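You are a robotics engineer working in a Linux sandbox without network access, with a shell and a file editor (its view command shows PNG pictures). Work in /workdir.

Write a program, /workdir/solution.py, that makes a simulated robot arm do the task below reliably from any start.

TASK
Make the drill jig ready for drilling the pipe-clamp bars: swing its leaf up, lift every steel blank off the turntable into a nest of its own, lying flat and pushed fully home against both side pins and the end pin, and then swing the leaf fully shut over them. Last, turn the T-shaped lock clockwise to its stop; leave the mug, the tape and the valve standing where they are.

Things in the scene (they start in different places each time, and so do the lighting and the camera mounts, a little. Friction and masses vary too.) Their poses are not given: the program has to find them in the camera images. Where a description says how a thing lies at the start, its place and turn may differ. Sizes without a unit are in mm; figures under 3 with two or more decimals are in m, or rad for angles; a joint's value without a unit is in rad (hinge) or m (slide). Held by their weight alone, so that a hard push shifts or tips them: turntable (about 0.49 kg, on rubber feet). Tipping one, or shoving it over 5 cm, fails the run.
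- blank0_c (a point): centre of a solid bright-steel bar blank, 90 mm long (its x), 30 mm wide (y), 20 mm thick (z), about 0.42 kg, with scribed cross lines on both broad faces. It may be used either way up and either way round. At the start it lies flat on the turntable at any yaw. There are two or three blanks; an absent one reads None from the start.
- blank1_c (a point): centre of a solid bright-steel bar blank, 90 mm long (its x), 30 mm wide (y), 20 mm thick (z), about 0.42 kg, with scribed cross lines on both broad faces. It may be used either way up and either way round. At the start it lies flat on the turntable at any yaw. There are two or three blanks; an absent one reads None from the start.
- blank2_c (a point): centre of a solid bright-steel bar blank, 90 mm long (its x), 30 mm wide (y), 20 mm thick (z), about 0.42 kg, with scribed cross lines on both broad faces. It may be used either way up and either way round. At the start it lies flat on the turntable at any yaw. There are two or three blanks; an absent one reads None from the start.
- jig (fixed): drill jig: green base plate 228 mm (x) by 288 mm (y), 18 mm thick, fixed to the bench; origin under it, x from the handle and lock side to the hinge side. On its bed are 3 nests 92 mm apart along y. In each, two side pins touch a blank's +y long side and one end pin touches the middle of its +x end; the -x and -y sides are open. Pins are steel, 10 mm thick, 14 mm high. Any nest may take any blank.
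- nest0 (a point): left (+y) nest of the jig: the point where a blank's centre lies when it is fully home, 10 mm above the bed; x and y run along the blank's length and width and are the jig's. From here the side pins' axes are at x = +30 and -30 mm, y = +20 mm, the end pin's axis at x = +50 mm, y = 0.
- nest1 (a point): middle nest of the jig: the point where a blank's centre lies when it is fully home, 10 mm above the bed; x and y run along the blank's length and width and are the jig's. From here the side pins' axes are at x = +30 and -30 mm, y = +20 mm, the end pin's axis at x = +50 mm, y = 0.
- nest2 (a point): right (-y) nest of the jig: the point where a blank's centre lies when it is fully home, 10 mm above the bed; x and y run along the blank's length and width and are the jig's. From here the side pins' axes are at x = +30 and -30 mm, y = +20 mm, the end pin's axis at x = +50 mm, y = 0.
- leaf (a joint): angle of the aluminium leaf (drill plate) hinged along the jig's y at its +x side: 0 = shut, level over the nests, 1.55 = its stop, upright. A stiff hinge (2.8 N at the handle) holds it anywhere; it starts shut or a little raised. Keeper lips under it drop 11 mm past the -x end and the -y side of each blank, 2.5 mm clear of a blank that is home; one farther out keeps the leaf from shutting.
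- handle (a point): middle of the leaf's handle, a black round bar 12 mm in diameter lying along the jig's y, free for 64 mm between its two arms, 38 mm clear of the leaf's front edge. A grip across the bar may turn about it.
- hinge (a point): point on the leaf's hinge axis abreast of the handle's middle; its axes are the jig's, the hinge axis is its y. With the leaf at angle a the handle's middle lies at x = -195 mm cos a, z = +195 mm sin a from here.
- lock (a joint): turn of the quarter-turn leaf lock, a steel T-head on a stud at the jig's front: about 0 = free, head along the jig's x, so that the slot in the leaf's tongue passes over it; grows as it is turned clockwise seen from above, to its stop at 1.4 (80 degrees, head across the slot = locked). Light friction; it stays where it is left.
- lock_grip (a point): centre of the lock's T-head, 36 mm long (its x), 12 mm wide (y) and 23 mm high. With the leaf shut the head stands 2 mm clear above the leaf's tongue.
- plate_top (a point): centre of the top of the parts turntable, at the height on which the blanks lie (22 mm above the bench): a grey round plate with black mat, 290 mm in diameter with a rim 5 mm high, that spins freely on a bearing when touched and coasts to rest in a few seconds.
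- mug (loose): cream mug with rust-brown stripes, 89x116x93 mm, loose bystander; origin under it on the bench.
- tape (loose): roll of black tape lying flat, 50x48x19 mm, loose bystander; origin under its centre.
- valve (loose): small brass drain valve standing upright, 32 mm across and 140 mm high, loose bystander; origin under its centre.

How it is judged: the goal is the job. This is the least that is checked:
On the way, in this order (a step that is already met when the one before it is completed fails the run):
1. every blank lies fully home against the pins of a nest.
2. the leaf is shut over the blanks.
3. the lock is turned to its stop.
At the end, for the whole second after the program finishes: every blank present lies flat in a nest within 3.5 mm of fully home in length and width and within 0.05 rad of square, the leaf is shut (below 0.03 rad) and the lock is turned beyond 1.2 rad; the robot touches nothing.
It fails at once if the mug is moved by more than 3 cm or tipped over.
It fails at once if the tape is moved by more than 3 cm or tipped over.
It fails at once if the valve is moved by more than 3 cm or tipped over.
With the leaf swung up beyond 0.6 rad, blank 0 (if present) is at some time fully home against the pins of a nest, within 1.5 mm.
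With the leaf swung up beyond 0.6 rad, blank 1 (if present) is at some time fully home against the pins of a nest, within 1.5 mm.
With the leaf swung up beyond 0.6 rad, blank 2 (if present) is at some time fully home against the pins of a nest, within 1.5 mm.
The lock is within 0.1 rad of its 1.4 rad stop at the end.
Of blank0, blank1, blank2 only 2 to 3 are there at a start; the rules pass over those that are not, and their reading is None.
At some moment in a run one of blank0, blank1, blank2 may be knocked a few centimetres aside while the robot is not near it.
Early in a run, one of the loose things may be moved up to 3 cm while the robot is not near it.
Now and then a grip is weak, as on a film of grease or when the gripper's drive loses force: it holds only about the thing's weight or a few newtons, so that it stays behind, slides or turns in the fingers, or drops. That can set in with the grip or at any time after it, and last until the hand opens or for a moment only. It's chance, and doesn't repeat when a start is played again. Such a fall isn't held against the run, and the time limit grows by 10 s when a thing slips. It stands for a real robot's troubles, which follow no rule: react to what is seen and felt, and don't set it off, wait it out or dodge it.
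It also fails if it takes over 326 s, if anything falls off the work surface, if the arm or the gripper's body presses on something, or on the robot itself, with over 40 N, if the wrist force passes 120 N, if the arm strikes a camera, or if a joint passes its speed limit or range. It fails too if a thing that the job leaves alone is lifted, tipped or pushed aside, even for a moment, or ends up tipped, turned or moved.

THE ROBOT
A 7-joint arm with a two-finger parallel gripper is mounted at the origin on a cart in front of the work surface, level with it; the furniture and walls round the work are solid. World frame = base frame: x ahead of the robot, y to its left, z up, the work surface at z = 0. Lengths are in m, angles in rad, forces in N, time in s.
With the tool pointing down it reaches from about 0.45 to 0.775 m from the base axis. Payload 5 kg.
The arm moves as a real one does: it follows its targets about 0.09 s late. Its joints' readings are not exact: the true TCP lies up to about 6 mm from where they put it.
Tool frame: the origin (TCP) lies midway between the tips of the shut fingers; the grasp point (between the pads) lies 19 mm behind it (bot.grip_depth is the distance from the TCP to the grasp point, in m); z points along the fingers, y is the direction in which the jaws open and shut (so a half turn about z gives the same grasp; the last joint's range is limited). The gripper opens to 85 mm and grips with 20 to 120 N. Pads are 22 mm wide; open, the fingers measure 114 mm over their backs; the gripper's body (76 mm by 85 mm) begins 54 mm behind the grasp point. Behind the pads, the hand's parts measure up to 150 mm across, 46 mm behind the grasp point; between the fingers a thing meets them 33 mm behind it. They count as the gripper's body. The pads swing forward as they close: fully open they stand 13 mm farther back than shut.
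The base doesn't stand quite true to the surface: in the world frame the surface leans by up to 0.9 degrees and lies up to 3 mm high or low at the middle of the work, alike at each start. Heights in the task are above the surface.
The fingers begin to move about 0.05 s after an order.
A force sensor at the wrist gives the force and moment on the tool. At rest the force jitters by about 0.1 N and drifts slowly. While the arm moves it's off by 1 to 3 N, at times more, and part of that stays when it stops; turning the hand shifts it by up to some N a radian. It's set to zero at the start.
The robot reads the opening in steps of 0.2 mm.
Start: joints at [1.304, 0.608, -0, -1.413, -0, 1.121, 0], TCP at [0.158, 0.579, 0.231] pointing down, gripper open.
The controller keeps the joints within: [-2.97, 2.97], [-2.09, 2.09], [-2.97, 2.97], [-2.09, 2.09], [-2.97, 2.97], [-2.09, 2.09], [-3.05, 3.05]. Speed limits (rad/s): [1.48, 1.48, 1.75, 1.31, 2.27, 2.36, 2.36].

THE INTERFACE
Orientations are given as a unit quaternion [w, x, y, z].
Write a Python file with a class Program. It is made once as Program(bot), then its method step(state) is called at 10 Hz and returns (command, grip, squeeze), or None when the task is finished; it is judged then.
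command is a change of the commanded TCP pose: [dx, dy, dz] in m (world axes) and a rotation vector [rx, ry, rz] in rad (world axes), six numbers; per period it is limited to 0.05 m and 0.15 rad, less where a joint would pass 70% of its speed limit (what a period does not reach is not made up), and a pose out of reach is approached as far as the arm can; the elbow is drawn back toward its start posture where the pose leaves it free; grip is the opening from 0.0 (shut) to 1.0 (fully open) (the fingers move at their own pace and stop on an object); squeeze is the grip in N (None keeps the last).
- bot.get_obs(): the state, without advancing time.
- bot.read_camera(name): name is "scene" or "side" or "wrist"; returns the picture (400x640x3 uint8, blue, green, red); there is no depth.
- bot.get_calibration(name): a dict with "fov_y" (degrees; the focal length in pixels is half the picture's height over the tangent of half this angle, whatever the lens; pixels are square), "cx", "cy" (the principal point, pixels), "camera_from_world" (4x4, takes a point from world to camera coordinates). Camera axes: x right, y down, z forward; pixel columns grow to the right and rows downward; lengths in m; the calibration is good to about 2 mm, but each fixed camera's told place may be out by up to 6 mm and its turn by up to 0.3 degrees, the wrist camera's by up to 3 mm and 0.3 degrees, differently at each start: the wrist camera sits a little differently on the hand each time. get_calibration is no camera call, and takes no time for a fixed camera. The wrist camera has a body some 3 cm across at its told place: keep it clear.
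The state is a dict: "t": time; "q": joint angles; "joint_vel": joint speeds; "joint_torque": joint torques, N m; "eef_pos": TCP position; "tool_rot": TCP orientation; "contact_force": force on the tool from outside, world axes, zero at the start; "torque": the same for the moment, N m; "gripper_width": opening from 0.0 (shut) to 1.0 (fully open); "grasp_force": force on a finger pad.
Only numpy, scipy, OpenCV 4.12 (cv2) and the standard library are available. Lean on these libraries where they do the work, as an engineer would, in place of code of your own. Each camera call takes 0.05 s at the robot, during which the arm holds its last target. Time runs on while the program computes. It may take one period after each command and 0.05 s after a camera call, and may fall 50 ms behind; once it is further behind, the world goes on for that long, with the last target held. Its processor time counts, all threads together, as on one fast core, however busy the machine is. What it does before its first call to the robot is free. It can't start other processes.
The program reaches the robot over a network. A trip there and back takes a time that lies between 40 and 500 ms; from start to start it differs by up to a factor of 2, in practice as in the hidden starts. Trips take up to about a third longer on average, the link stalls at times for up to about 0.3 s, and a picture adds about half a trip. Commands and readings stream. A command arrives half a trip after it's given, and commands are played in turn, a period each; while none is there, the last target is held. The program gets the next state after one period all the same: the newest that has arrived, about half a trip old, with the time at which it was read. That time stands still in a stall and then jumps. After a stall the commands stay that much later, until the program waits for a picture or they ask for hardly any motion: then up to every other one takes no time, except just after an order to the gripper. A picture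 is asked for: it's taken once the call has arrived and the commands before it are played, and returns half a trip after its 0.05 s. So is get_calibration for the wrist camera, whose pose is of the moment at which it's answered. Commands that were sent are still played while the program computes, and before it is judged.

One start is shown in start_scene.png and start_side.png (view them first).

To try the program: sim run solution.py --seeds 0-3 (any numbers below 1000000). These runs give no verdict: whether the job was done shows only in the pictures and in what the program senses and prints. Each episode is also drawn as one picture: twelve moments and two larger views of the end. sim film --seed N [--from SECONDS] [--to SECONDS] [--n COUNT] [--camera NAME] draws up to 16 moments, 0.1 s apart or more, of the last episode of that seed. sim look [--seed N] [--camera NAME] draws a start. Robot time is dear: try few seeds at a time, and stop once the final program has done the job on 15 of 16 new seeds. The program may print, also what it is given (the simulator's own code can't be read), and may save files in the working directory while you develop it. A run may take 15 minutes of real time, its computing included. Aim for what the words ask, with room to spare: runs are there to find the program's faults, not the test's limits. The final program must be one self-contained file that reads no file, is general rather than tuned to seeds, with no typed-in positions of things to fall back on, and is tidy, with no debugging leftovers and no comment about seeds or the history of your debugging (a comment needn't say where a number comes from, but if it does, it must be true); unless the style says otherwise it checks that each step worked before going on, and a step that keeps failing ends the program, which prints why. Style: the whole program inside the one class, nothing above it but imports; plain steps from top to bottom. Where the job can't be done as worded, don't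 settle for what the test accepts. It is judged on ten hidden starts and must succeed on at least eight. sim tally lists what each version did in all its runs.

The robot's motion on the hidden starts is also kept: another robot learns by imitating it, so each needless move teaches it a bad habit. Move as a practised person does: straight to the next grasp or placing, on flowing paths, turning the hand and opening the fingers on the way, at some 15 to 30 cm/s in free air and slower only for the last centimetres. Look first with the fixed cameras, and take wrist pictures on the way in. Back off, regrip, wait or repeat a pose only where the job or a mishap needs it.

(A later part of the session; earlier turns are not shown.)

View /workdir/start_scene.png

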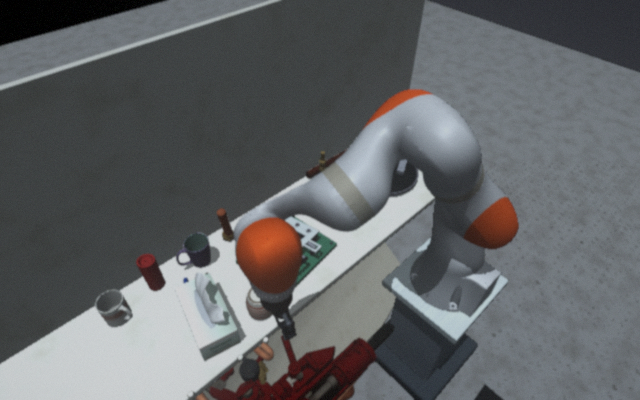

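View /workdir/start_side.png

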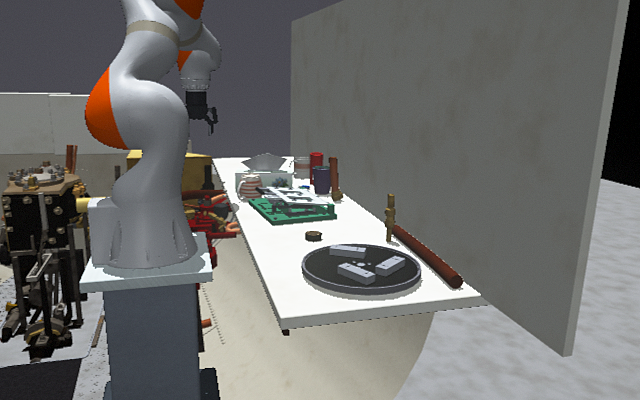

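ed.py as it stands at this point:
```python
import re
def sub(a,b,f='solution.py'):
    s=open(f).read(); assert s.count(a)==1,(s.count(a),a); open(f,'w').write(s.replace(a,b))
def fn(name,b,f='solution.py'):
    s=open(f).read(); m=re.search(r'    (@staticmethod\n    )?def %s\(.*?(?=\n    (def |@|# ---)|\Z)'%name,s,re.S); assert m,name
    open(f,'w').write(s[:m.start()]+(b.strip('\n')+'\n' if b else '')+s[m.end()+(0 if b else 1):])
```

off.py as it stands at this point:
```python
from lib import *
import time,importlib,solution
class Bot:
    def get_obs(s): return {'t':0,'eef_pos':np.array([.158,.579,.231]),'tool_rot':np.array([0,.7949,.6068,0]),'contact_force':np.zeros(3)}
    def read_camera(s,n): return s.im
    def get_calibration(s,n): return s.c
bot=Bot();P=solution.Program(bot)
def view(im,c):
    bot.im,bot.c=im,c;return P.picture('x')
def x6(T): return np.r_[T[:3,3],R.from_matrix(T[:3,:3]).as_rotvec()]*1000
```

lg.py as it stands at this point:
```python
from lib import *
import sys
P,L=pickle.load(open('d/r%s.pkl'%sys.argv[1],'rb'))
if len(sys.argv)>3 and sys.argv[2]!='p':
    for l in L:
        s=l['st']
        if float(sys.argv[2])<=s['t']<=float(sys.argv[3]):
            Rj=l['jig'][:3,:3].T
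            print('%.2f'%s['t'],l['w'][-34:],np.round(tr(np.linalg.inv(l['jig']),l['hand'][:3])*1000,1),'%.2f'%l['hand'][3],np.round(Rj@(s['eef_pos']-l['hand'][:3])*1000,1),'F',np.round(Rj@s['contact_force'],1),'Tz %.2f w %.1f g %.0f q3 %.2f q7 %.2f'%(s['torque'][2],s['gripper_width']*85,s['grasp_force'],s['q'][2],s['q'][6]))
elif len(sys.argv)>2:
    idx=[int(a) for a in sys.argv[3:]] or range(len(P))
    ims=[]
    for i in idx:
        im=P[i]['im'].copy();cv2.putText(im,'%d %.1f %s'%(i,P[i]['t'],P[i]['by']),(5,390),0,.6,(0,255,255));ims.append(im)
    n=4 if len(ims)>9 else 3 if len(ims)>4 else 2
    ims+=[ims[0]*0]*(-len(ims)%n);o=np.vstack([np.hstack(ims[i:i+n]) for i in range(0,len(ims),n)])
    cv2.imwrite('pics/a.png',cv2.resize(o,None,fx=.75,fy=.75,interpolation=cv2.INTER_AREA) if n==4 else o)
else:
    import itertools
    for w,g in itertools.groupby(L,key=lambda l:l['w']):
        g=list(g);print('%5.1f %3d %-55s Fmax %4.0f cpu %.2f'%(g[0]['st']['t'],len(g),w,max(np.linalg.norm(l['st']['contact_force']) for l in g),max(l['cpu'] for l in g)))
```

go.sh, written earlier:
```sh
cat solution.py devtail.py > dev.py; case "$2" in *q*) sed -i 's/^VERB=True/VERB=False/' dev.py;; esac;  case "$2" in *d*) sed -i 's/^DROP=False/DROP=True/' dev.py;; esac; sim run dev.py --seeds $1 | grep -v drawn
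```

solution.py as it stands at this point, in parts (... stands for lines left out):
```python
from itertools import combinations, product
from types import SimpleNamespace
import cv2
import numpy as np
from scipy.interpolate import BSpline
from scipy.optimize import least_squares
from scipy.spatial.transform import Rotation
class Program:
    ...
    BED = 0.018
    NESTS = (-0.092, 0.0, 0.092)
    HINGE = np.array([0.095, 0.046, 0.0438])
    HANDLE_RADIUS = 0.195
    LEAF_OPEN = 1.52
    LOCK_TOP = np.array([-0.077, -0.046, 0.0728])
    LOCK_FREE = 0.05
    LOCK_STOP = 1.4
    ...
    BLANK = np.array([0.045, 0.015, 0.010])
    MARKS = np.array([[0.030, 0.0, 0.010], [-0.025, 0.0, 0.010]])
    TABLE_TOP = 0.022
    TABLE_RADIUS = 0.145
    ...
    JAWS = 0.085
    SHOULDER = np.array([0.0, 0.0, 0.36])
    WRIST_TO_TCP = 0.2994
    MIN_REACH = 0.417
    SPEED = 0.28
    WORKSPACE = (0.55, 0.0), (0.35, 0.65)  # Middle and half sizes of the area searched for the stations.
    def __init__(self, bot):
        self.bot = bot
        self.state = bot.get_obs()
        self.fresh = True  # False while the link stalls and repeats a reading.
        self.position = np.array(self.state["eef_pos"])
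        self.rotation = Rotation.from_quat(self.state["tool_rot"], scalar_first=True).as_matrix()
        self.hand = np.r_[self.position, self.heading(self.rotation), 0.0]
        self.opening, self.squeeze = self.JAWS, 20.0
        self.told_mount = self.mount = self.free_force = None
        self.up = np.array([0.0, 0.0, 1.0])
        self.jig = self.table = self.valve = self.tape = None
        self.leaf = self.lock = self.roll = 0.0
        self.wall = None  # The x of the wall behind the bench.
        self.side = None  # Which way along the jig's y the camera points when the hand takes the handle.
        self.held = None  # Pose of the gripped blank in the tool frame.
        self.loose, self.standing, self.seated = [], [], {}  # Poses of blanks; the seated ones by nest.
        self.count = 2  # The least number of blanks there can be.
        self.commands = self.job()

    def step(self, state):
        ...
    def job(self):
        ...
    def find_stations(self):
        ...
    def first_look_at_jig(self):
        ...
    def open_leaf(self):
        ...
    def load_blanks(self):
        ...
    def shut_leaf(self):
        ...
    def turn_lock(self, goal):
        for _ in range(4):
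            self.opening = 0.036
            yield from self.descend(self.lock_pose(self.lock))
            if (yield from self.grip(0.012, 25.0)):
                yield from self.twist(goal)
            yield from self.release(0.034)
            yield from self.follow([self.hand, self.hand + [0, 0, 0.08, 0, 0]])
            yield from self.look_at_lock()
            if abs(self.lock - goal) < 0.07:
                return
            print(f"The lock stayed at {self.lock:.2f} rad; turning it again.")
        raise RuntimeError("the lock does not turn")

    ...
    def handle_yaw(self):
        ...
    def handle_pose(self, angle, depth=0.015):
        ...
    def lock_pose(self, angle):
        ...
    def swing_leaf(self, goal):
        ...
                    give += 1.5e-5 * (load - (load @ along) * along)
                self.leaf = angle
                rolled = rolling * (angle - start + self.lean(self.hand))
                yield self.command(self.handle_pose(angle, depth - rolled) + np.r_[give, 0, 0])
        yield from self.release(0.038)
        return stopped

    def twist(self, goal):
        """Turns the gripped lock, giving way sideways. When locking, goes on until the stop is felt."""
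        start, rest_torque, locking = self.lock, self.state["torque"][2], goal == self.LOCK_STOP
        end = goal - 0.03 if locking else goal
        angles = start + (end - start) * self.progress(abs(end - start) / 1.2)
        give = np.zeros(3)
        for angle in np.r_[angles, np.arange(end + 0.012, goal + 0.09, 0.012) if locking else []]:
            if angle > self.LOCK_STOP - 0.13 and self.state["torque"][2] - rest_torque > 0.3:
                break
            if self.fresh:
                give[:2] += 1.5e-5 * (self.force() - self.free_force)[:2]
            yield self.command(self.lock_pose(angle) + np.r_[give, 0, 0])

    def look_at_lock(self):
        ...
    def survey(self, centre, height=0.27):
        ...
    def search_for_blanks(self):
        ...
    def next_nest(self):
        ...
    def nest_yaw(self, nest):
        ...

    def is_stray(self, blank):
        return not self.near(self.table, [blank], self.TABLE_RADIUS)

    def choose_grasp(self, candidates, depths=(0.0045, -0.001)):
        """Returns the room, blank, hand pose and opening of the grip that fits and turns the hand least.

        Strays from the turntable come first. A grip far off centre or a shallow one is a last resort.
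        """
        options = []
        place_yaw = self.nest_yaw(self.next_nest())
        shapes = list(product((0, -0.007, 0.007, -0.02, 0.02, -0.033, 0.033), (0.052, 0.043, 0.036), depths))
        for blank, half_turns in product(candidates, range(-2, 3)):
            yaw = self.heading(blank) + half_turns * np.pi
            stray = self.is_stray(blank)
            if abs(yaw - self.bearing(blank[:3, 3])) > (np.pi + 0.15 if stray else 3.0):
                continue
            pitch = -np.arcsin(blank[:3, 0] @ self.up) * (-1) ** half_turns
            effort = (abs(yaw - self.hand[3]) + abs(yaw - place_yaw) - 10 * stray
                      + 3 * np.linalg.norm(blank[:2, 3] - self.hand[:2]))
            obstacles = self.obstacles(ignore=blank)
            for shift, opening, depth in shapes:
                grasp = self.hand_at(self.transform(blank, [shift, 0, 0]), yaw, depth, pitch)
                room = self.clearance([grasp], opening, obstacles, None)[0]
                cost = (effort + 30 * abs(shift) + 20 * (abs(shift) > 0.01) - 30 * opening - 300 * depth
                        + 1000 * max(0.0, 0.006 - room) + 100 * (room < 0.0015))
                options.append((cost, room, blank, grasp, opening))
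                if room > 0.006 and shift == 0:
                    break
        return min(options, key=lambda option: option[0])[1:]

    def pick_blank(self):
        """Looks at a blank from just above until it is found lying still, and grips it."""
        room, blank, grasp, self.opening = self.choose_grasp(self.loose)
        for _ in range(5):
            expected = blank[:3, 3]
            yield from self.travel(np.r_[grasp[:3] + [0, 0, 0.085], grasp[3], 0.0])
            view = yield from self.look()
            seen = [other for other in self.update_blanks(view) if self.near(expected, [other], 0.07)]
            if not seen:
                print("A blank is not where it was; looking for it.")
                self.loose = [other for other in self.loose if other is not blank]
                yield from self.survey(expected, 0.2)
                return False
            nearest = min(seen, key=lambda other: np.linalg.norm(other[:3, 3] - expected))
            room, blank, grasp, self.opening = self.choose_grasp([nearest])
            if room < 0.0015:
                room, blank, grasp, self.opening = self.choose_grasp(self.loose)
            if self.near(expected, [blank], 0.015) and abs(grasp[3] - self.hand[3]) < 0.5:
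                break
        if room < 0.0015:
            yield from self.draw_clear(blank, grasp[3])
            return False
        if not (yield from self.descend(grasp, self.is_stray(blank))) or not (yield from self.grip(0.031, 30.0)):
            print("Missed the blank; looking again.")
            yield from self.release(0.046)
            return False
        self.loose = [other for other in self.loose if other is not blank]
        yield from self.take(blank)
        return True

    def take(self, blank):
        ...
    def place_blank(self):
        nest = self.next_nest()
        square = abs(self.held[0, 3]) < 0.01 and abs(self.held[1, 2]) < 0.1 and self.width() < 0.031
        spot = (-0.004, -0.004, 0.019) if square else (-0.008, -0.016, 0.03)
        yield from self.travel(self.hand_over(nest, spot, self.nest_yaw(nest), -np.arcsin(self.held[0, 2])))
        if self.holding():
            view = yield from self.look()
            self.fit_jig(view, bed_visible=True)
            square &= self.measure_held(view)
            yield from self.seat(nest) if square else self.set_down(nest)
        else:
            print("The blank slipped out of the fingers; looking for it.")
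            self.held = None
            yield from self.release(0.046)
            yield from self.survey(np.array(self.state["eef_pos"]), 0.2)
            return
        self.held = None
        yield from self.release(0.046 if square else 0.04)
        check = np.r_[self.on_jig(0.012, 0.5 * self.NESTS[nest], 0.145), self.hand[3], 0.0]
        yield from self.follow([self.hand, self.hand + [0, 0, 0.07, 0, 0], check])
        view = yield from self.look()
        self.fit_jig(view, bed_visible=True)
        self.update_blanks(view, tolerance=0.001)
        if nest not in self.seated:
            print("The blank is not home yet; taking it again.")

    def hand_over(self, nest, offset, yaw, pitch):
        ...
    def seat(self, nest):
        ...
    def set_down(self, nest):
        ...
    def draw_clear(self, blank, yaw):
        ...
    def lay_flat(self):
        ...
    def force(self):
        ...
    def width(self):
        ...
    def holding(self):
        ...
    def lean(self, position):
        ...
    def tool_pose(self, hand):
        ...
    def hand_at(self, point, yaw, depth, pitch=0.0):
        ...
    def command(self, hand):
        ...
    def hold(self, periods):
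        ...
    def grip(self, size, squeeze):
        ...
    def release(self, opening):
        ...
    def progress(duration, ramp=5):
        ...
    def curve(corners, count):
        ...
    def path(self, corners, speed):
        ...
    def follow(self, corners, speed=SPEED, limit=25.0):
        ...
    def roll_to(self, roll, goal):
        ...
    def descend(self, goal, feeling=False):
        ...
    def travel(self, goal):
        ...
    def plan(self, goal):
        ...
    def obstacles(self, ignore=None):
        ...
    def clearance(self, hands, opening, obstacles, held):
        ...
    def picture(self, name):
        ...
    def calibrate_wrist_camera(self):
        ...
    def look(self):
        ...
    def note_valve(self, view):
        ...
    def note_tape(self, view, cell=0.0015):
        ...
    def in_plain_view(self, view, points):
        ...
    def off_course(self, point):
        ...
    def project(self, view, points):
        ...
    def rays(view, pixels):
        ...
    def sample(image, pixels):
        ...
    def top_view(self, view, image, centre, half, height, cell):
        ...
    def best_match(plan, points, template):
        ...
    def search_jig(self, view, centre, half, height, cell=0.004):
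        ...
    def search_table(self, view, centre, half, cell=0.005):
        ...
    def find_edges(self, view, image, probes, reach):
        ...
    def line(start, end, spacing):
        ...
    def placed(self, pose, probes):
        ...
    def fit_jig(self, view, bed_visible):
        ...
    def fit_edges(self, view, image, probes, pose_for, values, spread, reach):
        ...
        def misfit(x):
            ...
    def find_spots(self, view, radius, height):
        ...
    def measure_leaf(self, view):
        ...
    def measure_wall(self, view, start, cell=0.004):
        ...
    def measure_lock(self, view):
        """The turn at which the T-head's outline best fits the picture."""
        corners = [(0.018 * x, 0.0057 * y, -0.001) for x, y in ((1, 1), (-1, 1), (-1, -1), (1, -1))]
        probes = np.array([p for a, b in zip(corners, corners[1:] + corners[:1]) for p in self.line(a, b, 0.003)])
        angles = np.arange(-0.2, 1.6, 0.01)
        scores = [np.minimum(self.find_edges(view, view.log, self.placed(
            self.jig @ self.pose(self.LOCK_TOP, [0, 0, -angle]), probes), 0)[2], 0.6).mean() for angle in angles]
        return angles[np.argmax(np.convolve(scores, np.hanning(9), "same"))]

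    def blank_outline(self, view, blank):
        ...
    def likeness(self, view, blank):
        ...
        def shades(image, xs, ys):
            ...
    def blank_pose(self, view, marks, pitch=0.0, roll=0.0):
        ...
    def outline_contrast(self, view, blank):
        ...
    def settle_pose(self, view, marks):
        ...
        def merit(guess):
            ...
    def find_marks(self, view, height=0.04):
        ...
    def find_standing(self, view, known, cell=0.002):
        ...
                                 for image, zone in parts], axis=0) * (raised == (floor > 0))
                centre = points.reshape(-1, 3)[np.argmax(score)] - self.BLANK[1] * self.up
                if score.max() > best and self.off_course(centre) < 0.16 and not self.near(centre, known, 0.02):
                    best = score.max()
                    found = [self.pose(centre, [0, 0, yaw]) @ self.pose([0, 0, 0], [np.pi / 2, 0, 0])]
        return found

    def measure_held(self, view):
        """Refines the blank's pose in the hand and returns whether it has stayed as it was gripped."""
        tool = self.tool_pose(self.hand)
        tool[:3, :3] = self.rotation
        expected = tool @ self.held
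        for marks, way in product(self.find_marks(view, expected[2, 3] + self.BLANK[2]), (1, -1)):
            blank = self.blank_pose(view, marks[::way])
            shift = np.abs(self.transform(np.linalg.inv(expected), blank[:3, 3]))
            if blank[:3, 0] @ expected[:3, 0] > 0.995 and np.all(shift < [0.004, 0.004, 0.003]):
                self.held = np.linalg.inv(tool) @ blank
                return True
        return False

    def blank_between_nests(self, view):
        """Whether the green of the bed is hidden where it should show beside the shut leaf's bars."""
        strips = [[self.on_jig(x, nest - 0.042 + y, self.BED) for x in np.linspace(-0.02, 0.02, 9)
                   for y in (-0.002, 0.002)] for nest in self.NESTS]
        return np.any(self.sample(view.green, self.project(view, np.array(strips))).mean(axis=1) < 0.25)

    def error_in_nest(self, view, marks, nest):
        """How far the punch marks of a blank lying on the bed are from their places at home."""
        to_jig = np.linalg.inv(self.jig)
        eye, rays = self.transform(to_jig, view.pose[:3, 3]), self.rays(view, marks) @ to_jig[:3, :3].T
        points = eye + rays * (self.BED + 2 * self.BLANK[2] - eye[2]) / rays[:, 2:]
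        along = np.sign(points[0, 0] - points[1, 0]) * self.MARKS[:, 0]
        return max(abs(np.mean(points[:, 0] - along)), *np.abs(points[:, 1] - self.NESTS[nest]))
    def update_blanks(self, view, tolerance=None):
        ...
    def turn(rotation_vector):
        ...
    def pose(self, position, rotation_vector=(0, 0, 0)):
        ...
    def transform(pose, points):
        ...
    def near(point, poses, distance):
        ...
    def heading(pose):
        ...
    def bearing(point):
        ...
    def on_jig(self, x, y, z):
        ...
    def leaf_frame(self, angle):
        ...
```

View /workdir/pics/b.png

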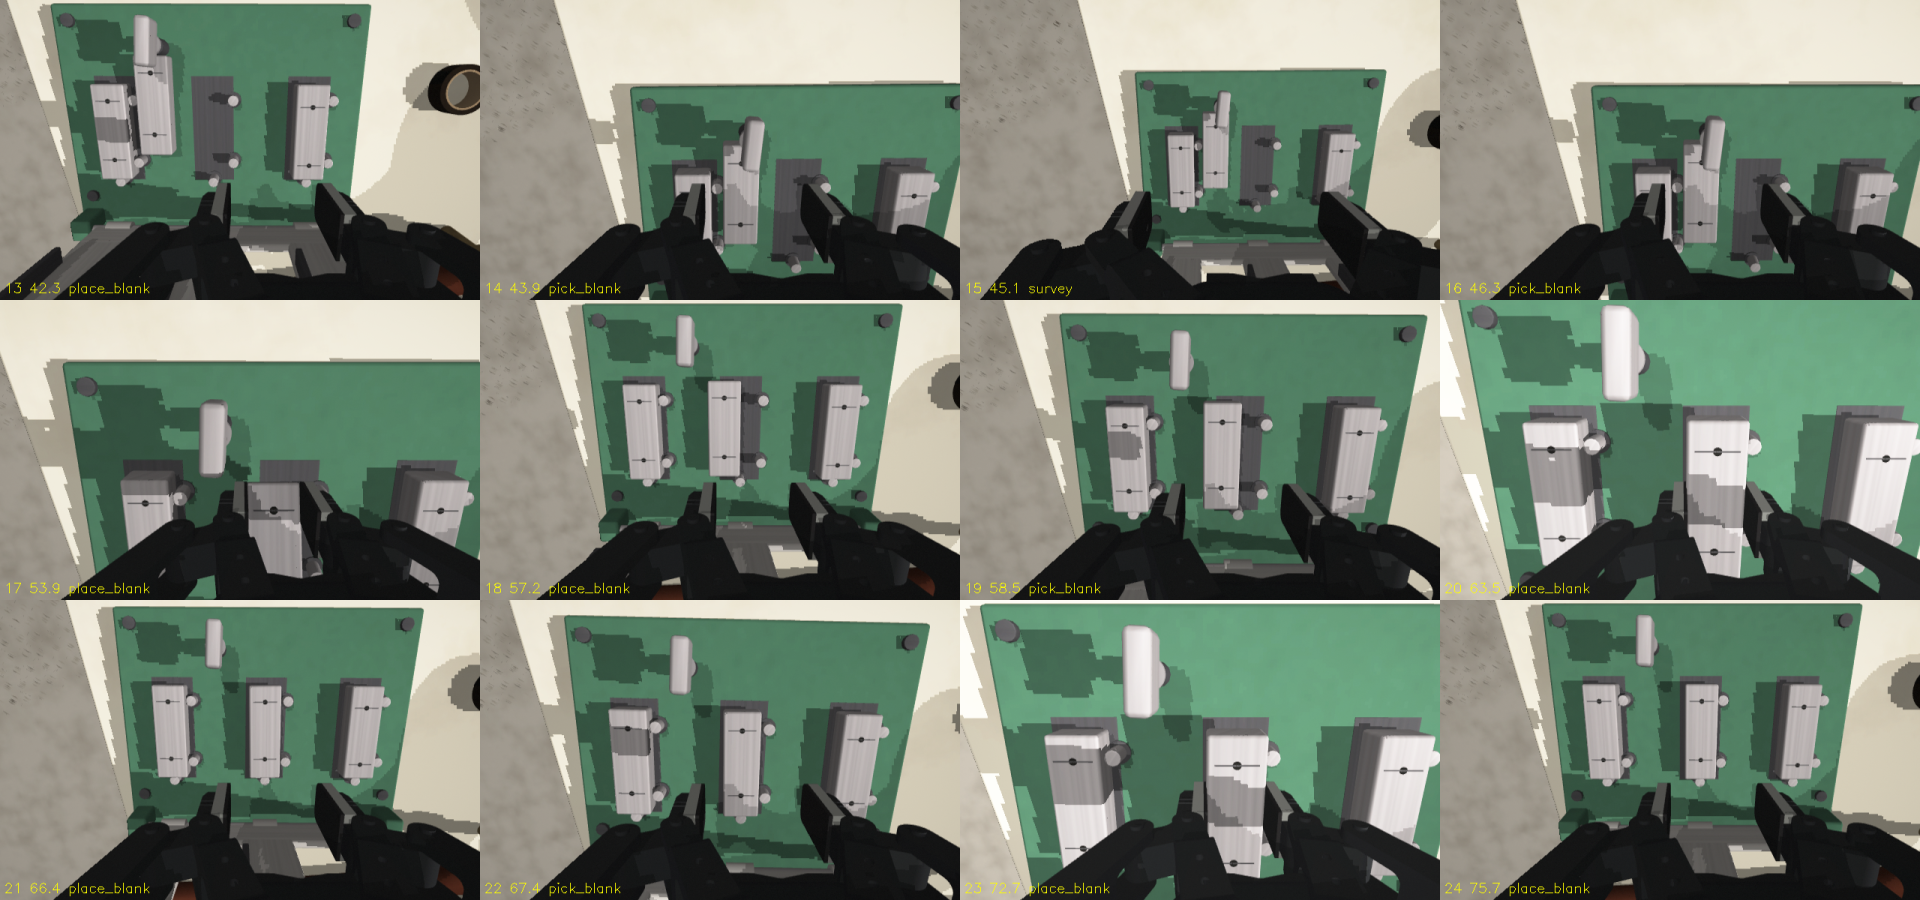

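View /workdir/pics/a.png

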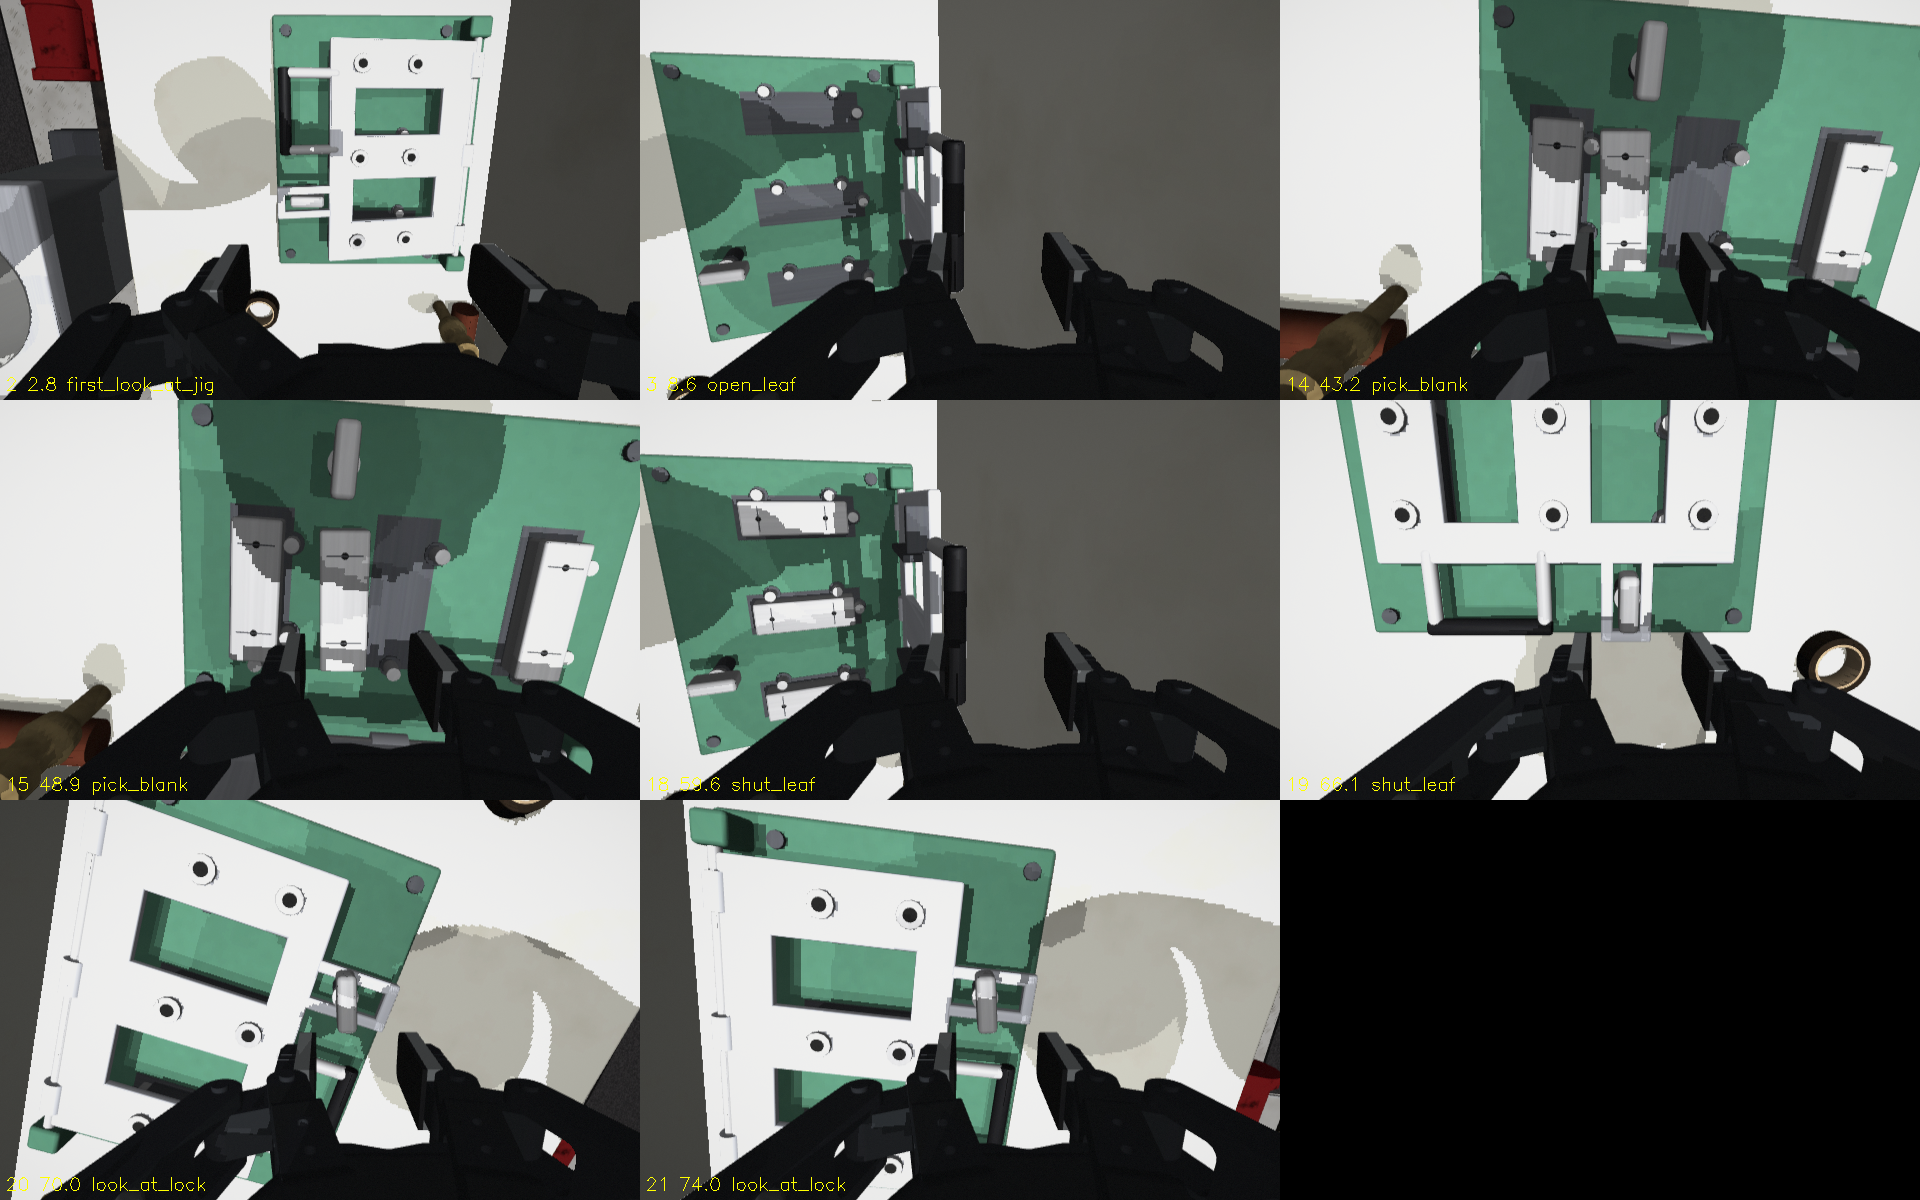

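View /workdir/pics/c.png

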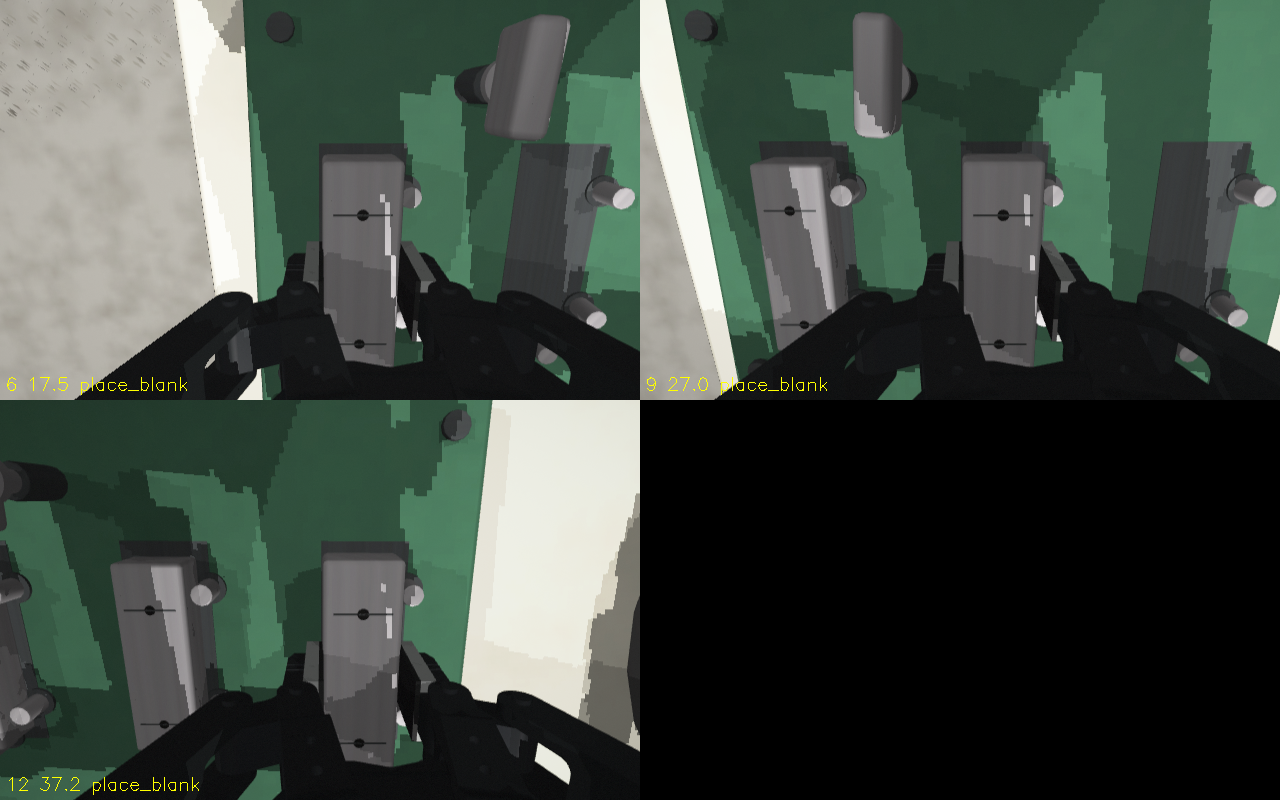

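```bash
cd /workdir && cat > e20.py <<'EOF'
from ed import *
sub('''            yield from self.descend(self.lock_pose(self.lock))
            if (yield from self.grip(0.012, 25.0)):
                yield from self.twist(goal)
''','''            rest_torque = self.state["torque"][2]
            yield from self.descend(self.lock_pose(self.lock))
            if (yield from self.grip(0.012, 25.0)):
                yield from self.twist(goal, rest_torque)
''')
sub('def twist(self, goal):','def twist(self, goal, rest_torque):')
sub('''start, rest_torque, locking = self.lock, self.state["torque"][2], goal == self.LOCK_STOP''','start, locking = self.lock, goal == self.LOCK_STOP')
sub('''        return angles[np.argmax(np.convolve(scores, np.hanning(9), "same"))]''','''        return max(0.0, angles[np.argmax(np.convolve(scores, np.hanning(9), "same"))])''')
fn('measure_held','''
    def measure_held(self, view):
        """Refines the blank's pose in the hand and returns whether it has stayed as it was gripped.

        If its marks do not both show, one of them in its expected place will do.
        """
        tool = self.tool_pose(self.hand)
        tool[:3, :3] = self.rotation
        expected = tool @ self.held
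        height = expected[2, 3] + self.BLANK[2]
        for marks, way in product(self.find_marks(view, height), (1, -1)):
            blank = self.blank_pose(view, marks[::way])
            shift = np.abs(self.transform(np.linalg.inv(expected), blank[:3, 3]))
            if blank[:3, 0] @ expected[:3, 0] > 0.995 and np.all(shift < [0.004, 0.004, 0.003]):
                self.held = np.linalg.inv(tool) @ blank
                return True
            if np.all(shift < 0.015) and blank[:3, 0] @ expected[:3, 0] > 0:
                return False
        marks = self.project(view, self.transform(expected, self.MARKS))
        return np.any(np.linalg.norm(self.find_spots(view, 0.0022, height)[:, None] - marks, axis=2) < 4)
''')
EOF
python3 e20.py; cat > t18.py <<'EOF'
from off import *
for f in sorted(glob.glob('d/r*.pkl')):
    PP,L=pickle.load(open(f,'rb'));o=[]
    for i,p in enumerate(PP):
        if p.get('table') is None or p['held'] is None: continue
        v=view(p['im'],p['c']);P.up=p['up'];P.jig=p['jig'];P.table=p['table'];P.wall=None
        E=P.tool_pose(p['hand'])@p['held'];m=P.project(v,tr(E,P.MARKS));s=P.find_spots(v,.0022,E[2,3]+.01)
        o.append(np.round(np.linalg.norm(s[:,None]-m,axis=2).min(0),1) if len(s) else None)
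    print(f,*o)
EOF
python3 t18.py | tail -8
```

```text
d/r90102.pkl [3.9 5.6] [6.  4.5] [5.7 3.7]
d/r90103.pkl [4.  3.9] [4.3 4.5] [3.7 3.7]
d/r90104.pkl [6.6 4.9] [6.  7.4] [7.3 6.2]
d/r90111.pkl [6.6 6.9] [8.  8.1]
d/r90112.pkl [3.  2.5] [2.6 3.1] [1.9 3.6] [3.1 3.5]
d/r90118.pkl [0.6 0.3] [2.2 0.9]
d/r91256.pkl
d/r93552.pkl [10.6 10.1] [11.1 10.4] [10.8  9.9] [9.8 9.4]
```

```bash
cd /workdir && awk 'length>120{print FNR": "length}' solution.py; sim run solution.py --seeds 28-35 | grep -v drawn
```

```text
seed 28: ran (59.18 s, 0.95 s of it while the program computed)
  peaks (forces smoothed over 0.04 s; joint_speed as a share of its limit): {'wrist_N': 53.44, 'joint_speed': 0.54}
  printed:
    A blank has left its nest; putting it back.
    Done: 2 blanks home, leaf shut and locked.
seed 29: ran (60.86 s, 0.84 s of it while the program computed)
  peaks (forces smoothed over 0.04 s; joint_speed as a share of its limit): {'wrist_N': 53.43, 'joint_speed': 0.54}
  printed:
    A blank has left its nest; putting it back.
    Done: 2 blanks home, leaf shut and locked.
seed 30: ran (53.58 s, 0.72 s of it while the program computed)
  peaks (forces smoothed over 0.04 s; joint_speed as a share of its limit): {'wrist_N': 76.2, 'joint_speed': 0.53}
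  printed:
    The blank slipped out of the fingers; looking for it.
    Done: 2 blanks home, leaf shut and locked.
seed 31: ran (61.8 s, 0.67 s of it while the program computed)
  peaks (forces smoothed over 0.04 s; joint_speed as a share of its limit): {'wrist_N': 69.35, 'joint_speed': 0.5}
  printed:
    The blank slipped out of the fingers; looking for it.
    Done: 3 blanks home, leaf shut and locked.
seed 32: ran (118.21 s, 0.91 s of it while the program computed)
  peaks (forces smoothed over 0.04 s; joint_speed as a share of its limit): {'wrist_N': 57.75, 'joint_speed': 0.56}
  printed:
    A blank has left its nest; putting it back.
    Missed the blank; looking again.
    Missed the blank; looking again.
    Missed the blank; looking again.
    Missed the blank; looking again.
    Missed the blank; looking again.
    Missed the blank; looking again.
    Missed the blank; looking again.
    Missed the blank; looking again.
    Missed the blank; looking again.
    Missed the blank; looking again.
    Missed the blank; looking again.
    Missed the blank; looking again.
    Missed the blank; looking again.
    Missed the blank; looking again.
    The blank is not square in the fingers; setting it down.
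    The blank is not home yet; taking it again.
    Stopped: a blank cannot be brought home
seed 33: ran (56.92 s, 0.76 s of it while the program computed)
  peaks (forces smoothed over 0.04 s; joint_speed as a share of its limit): {'wrist_N': 57.05, 'joint_speed': 0.53}
  printed:
    Done: 3 blanks home, leaf shut and locked.
seed 34: ran (55.87 s, 0.57 s of it while the program computed)
  peaks (forces smoothed over 0.04 s; joint_speed as a share of its limit): {'wrist_N': 53.0, 'joint_speed': 0.53}
  printed:
    Done: 3 blanks home, leaf shut and locked.
seed 35: ran (46.73 s, 0.61 s of it while the program computed)
  peaks (forces smoothed over 0.04 s; joint_speed as a share of its limit): {'wrist_N': 50.89, 'joint_speed': 0.54}
  printed:
    Done: 2 blanks home, leaf shut and locked.
8 run
```

```bash
cd /workdir && ls -t pics | head -9; sim film --seed 32 --from 36 --to 62 --n 16 --camera wrist; sim film --seed 28 --from 27 --to 46 --n 12 --camera wrist;  sim film --seed 29 --from 27 --to 46 --n 12 --camera wrist; sh go.sh 32
```

View /workdir/pics/part_9_32.png

View /workdir/pics/part_10_28.png

View /workdir/pics/part_11_29.png

```text
film_59_35.png
film_59_34.png
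film_59_33.png
film_59_32.png
film_59_31.png
film_59_30.png
film_59_29.png
film_59_28.png
part_8_24.png
picture: /workdir/pics/part_9_32.png
picture: /workdir/pics/part_10_28.png
picture: /workdir/pics/part_11_29.png
seed 32: ran (118.06 s, 0.87 s of it while the program computed)
  peaks (forces smoothed over 0.04 s; joint_speed as a share of its limit): {'wrist_N': 56.81, 'joint_speed': 0.56}
  printed:
       2.7 leaf 0.190 (thought 0.000)
       8.3 leaf 1.514 (thought 1.520)
       16.3 held True [-0.   0.  -4.5] [-0.1  0.1 -4.4]
       19.5 nest 0 err 0.08
    The blank slipped out of the fingers; looking for it.
       30.5 held True [ 0.   0.  -4.5] [ 0.1  0.1 -4.4]
       33.7 nest 1 err 0.07
       33.7 nest 0 err 0.10
       35.9 leaf 1.514 (thought 1.514)
    A blank has left its nest; putting it back.
       38.5 nest 0 err 2.08
    Missed the blank; looking again.
    Missed the blank; looking again.
    Missed the blank; looking again.
    Missed the blank; looking again.
    Missed the blank; looking again.
    Missed the blank; looking again.
    Missed the blank; looking again.
    Missed the blank; looking again.
    Missed the blank; looking again.
    Missed the blank; looking again.
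    Missed the blank; looking again.
    Missed the blank; looking again.
    Missed the blank; looking again.
    Missed the blank; looking again.
    Missed the blank; looking again.
    Stopped: a blank cannot be brought home
    log 61392
1 run
```

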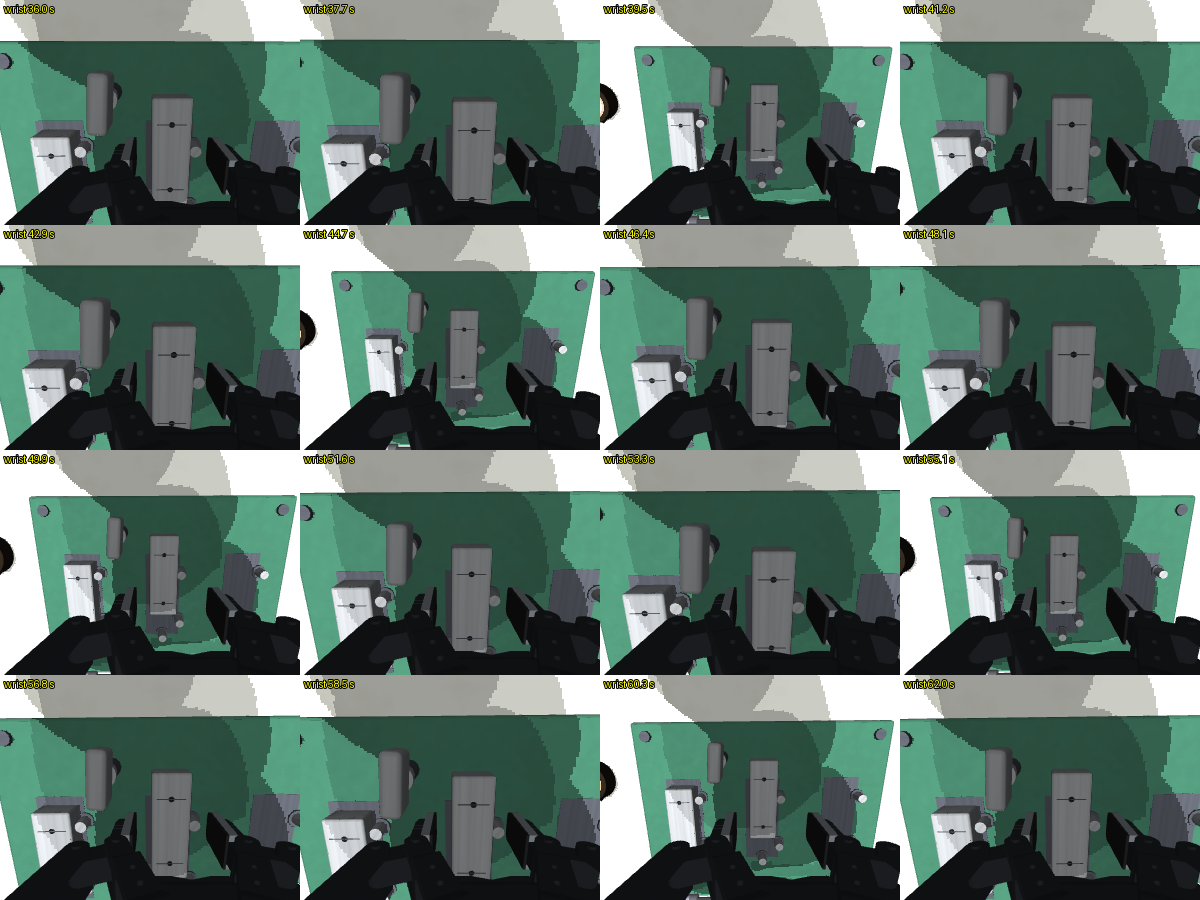

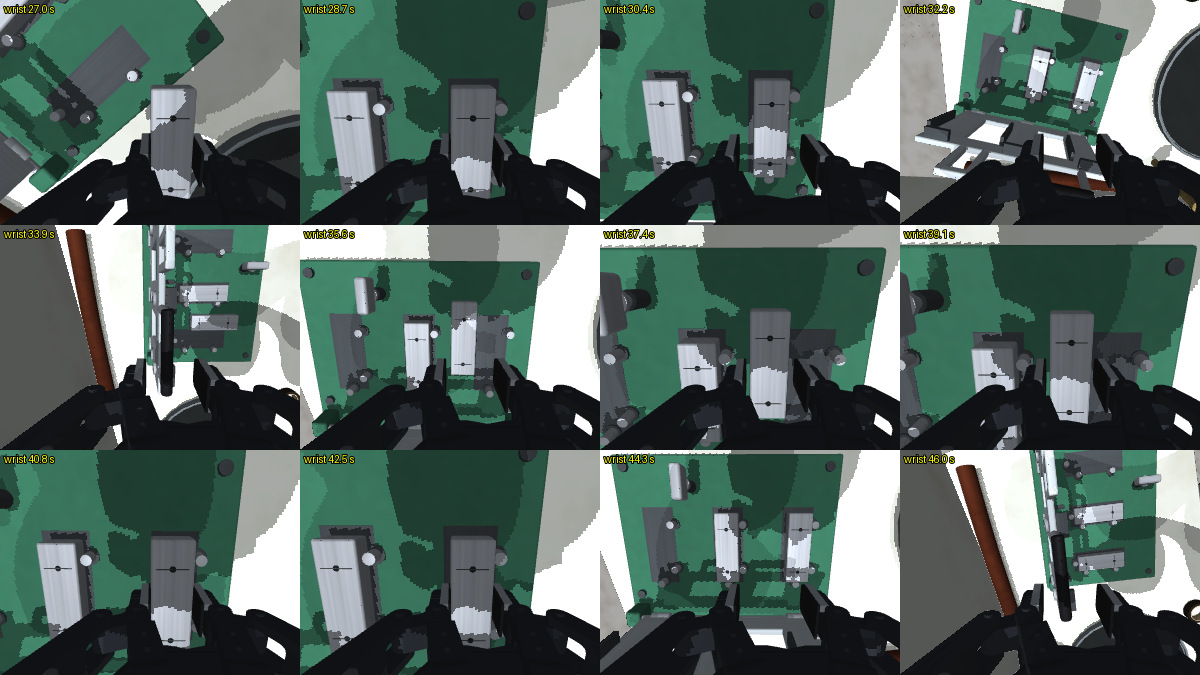

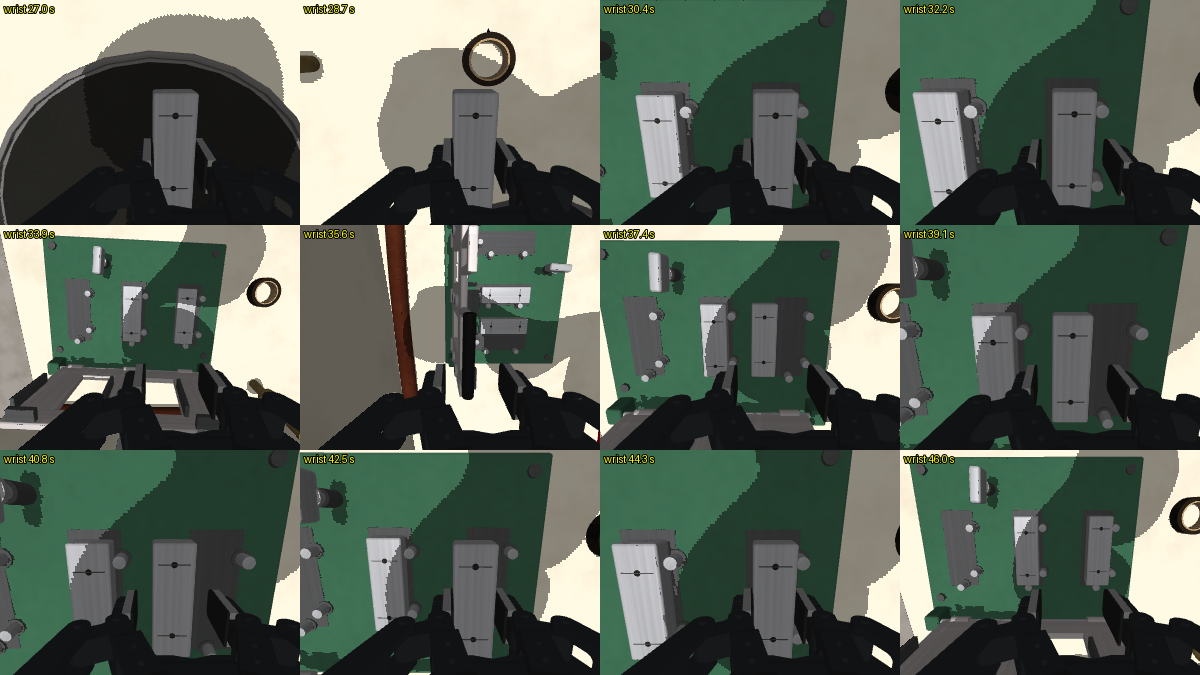

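```bash
cd /workdir && python3 lg.py 61392 41.5 43.2 | cut -c1-150; cat > e21.py <<'EOF'
from ed import *
sub('''                room = self.clearance([grasp], opening, obstacles, None)[0]
''','''                room = min(self.clearance([grasp], gap, obstacles, None)[0] for gap in {opening, 0.036})
                room *= all(np.linalg.norm(grasp[:2] - miss[:2]) > 0.004 for miss in self.missed)
''')
sub('''        Strays from the turntable come first. A grip far off centre or a shallow one is a last resort.
''','''        The fingers need room both open and closing. Strays from the turntable come first. A grip far
        off centre or a shallow one is a last resort, and one that has missed is not tried again.
''')
sub('''            print("Missed the blank; looking again.")
''','''            print("Missed the blank; looking again.")
            self.missed.append(grasp)
''')
sub('''        self.loose = [other for other in self.loose if other is not blank]
        yield from self.take(blank)
''','''        self.loose, self.missed = [other for other in self.loose if other is not blank], []
        yield from self.take(blank)
''')
sub('''        self.count = 2  #''','''        self.missed = []  # Hand poses at which the fingers have failed to get a blank.
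        self.count = 2  #''')
EOF
python3 e21.py; cat > t19.py <<'EOF'
from off import *
PP,L=pickle.load(open('d/r61392.pkl','rb'));p=PP[-1];P.jig=p['jig'];P.up=p['up'];P.table=p['table'];P.leaf=1.51;P.wall=.72;P.hand=p['hand'].copy()
home=lambda n,dx=0,dy=0,a=0:P.jig@P.pose([dx,P.NESTS[n]+dy,.028],[0,0,a])
import collections
rng=np.random.default_rng(0);C=collections.Counter()
def run(g):
    try: next(g);return 'draw'
    except RuntimeError: return 'STUCK'
import io,contextlib
for k in range(300):
    n=rng.integers(3);P.count=3;P.seated={m:home(m) for m in range(3) if m!=n}
    a=rng.uniform(np.pi,1.5*np.pi);d=rng.uniform(.01,.06);b=home(n,d*np.cos(a),d*np.sin(a),rng.normal()*.12)
    P.loose=[b];ob=P.obstacles(ignore=b);pts=tr(b,np.array(list(solution.product(np.linspace(-1,1,19),np.linspace(-1,1,7),(0,))))*P.BLANK)
    def free(pose,size):
        x,y,z=np.abs(pose[:3,:3].T@(pts-pose[:3,3]).T);s=np.hypot(x,y)-size[0] if len(size)==2 else np.maximum(x-size[0],y-size[1]);return np.maximum(s,z-size[-1]).min()>0
    if not all(free(*o) for o in ob): continue
    P.hand=p['hand'].copy();t=time.process_time();room,_,g,o=P.choose_grasp([b]);t=time.process_time()-t
    if room<.0015:
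        with contextlib.redirect_stdout(io.StringIO()): r=run(P.draw_clear(b,g[3]))
        if r=='STUCK': print(n,np.round(tr(np.linalg.inv(home(n)),b[:3,3])*1000),round(P.heading(b)-P.heading(P.jig),2))
    else: r='shift %.0f'%abs(tr(np.linalg.inv(b),g[:3])[0]*1000)
    C[r]+=1
print(C,t)
EOF
python3 t19.py
```

```text
41.54 d_blanks/pick_blank/descend/follow [-35.1  -1.7  25.9] 3.06 [0.  0.  2.7] F [ 0.3  0.4 -0.2] Tz -0.01 w 52.0 g 0 q3 0.04 q7 -2.70
41.65 d_blanks/pick_blank/descend/follow [-35.1  -1.7  25.2] 3.06 [0.  0.  2.7] F [ 0.5  0.2 -0. ] Tz -0.01 w 52.0 g 0 q3 0.04 q7 -2.70
41.75 d_blanks/pick_blank/descend/follow [-35.1  -1.7  24.5] 3.06 [0.  0.  2.7] F [0.3 0.4 0.3] Tz -0.01 w 52.0 g 0 q3 0.04 q7 -2.70
41.85 d_blanks/pick_blank/descend/follow [-35.1  -1.7  23.8] 3.06 [0.  0.  2.7] F [ 0.3  0.3 -0. ] Tz -0.01 w 52.0 g 0 q3 0.04 q7 -2.70
41.95 d_blanks/pick_blank/descend/follow [-35.1  -1.8  23.2] 3.06 [0.  0.  2.6] F [ 0.4  0.2 -0.1] Tz -0.02 w 52.0 g 0 q3 0.04 q7 -2.70
42.04 d_blanks/pick_blank/descend/follow [-35.1  -1.8  22.9] 3.06 [0.  0.  2.3] F [ 0.5 -0.2  0.2] Tz 0.00 w 52.0 g 0 q3 0.04 q7 -2.70
42.15 d_blanks/pick_blank/descend/follow [-35.1  -1.8  22.8] 3.06 [0.  0.  1.7] F [ 0.4  0.1 -0.2] Tz 0.02 w 52.0 g 0 q3 0.04 q7 -2.70
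42.25 load_blanks/pick_blank/grip/hold [-35.1  -1.8  22.8] 3.06 [0. 0. 1.] F [0.1 0.2 0.3] Tz 0.01 w 52.0 g 0 q3 0.04 q7 -2.70
42.34 load_blanks/pick_blank/grip/hold [-35.1  -1.8  22.8] 3.06 [0.  0.  0.5] F [ 0.2 -0.2 -0.2] Tz 0.01 w 52.0 g 0 q3 0.04 q7 -2.70
42.44 load_blanks/pick_blank/grip/hold [-35.1  -1.8  22.8] 3.06 [ 0.  -0.   0.1] F [ 0.6  0.5 -0.3] Tz -0.02 w 52.0 g 0 q3 0.03 q7 -2.71
42.55 load_blanks/pick_blank/grip/hold [-35.1  -1.8  22.8] 3.06 [0.  0.1 0. ] F [-1.6 16.4  9.7] Tz 0.18 w 48.6 g 10 q3 0.03 q7 -2.71
42.65 load_blanks/pick_blank/grip/hold [-35.1  -1.8  22.8] 3.06 [0.3 4.  1. ] F [-14.   49.2  34.2] Tz 0.63 w 38.2 g 28 q3 0.04 q7 -2.71
42.75 oad_blanks/pick_blank/release/hold [-35.1  -1.8  22.8] 3.06 [0.3 4.1 1.1] F [-12.6  45.7  30.1] Tz 0.60 w 38.2 g 28 q3 0.04 q7 -2.71
42.85 ad_blanks/pick_blank/travel/follow [-35.1  -1.7  26.6] 3.06 [ 0.3  4.  -2.7] F [-12.6  45.9  30.5] Tz 0.60 w 38.2 g 28 q3 0.03 q7 -2.71
42.95 ad_blanks/pick_blank/travel/follow [-35.1  -1.5  40.4] 3.06 [  0.3   3.8 -16.6] F [-12.8  45.8  30.6] Tz 0.58 w 38.2 g 28 q3 0.03 q7 -2.71
43.05 ad_blanks/pick_blank/travel/follow [-35.2  -1.2  64.2] 3.06 [  0.3   3.1 -40.5] F [-5.3 17.6 13.6] Tz 0.23 w 41.6 g 9 q3 0.03 q7 -2.71
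43.14 ad_blanks/pick_blank/travel/follow [-35.2  -0.9  86.7] 3.06 [  0.1   0.3 -63. ] F [-0.2  0.  -1.7] Tz 0.00 w 48.4 g 0 q3 0.03 q7 -2.71
1 [-59.  -8.   0.] 0.13
1 [-51. -10.  -0.] -0.01
Counter({'shift 0': 162, 'shift 7': 72, 'shift 20': 18, 'shift 33': 17, 'STUCK': 2}) 0.004345251999998467
```

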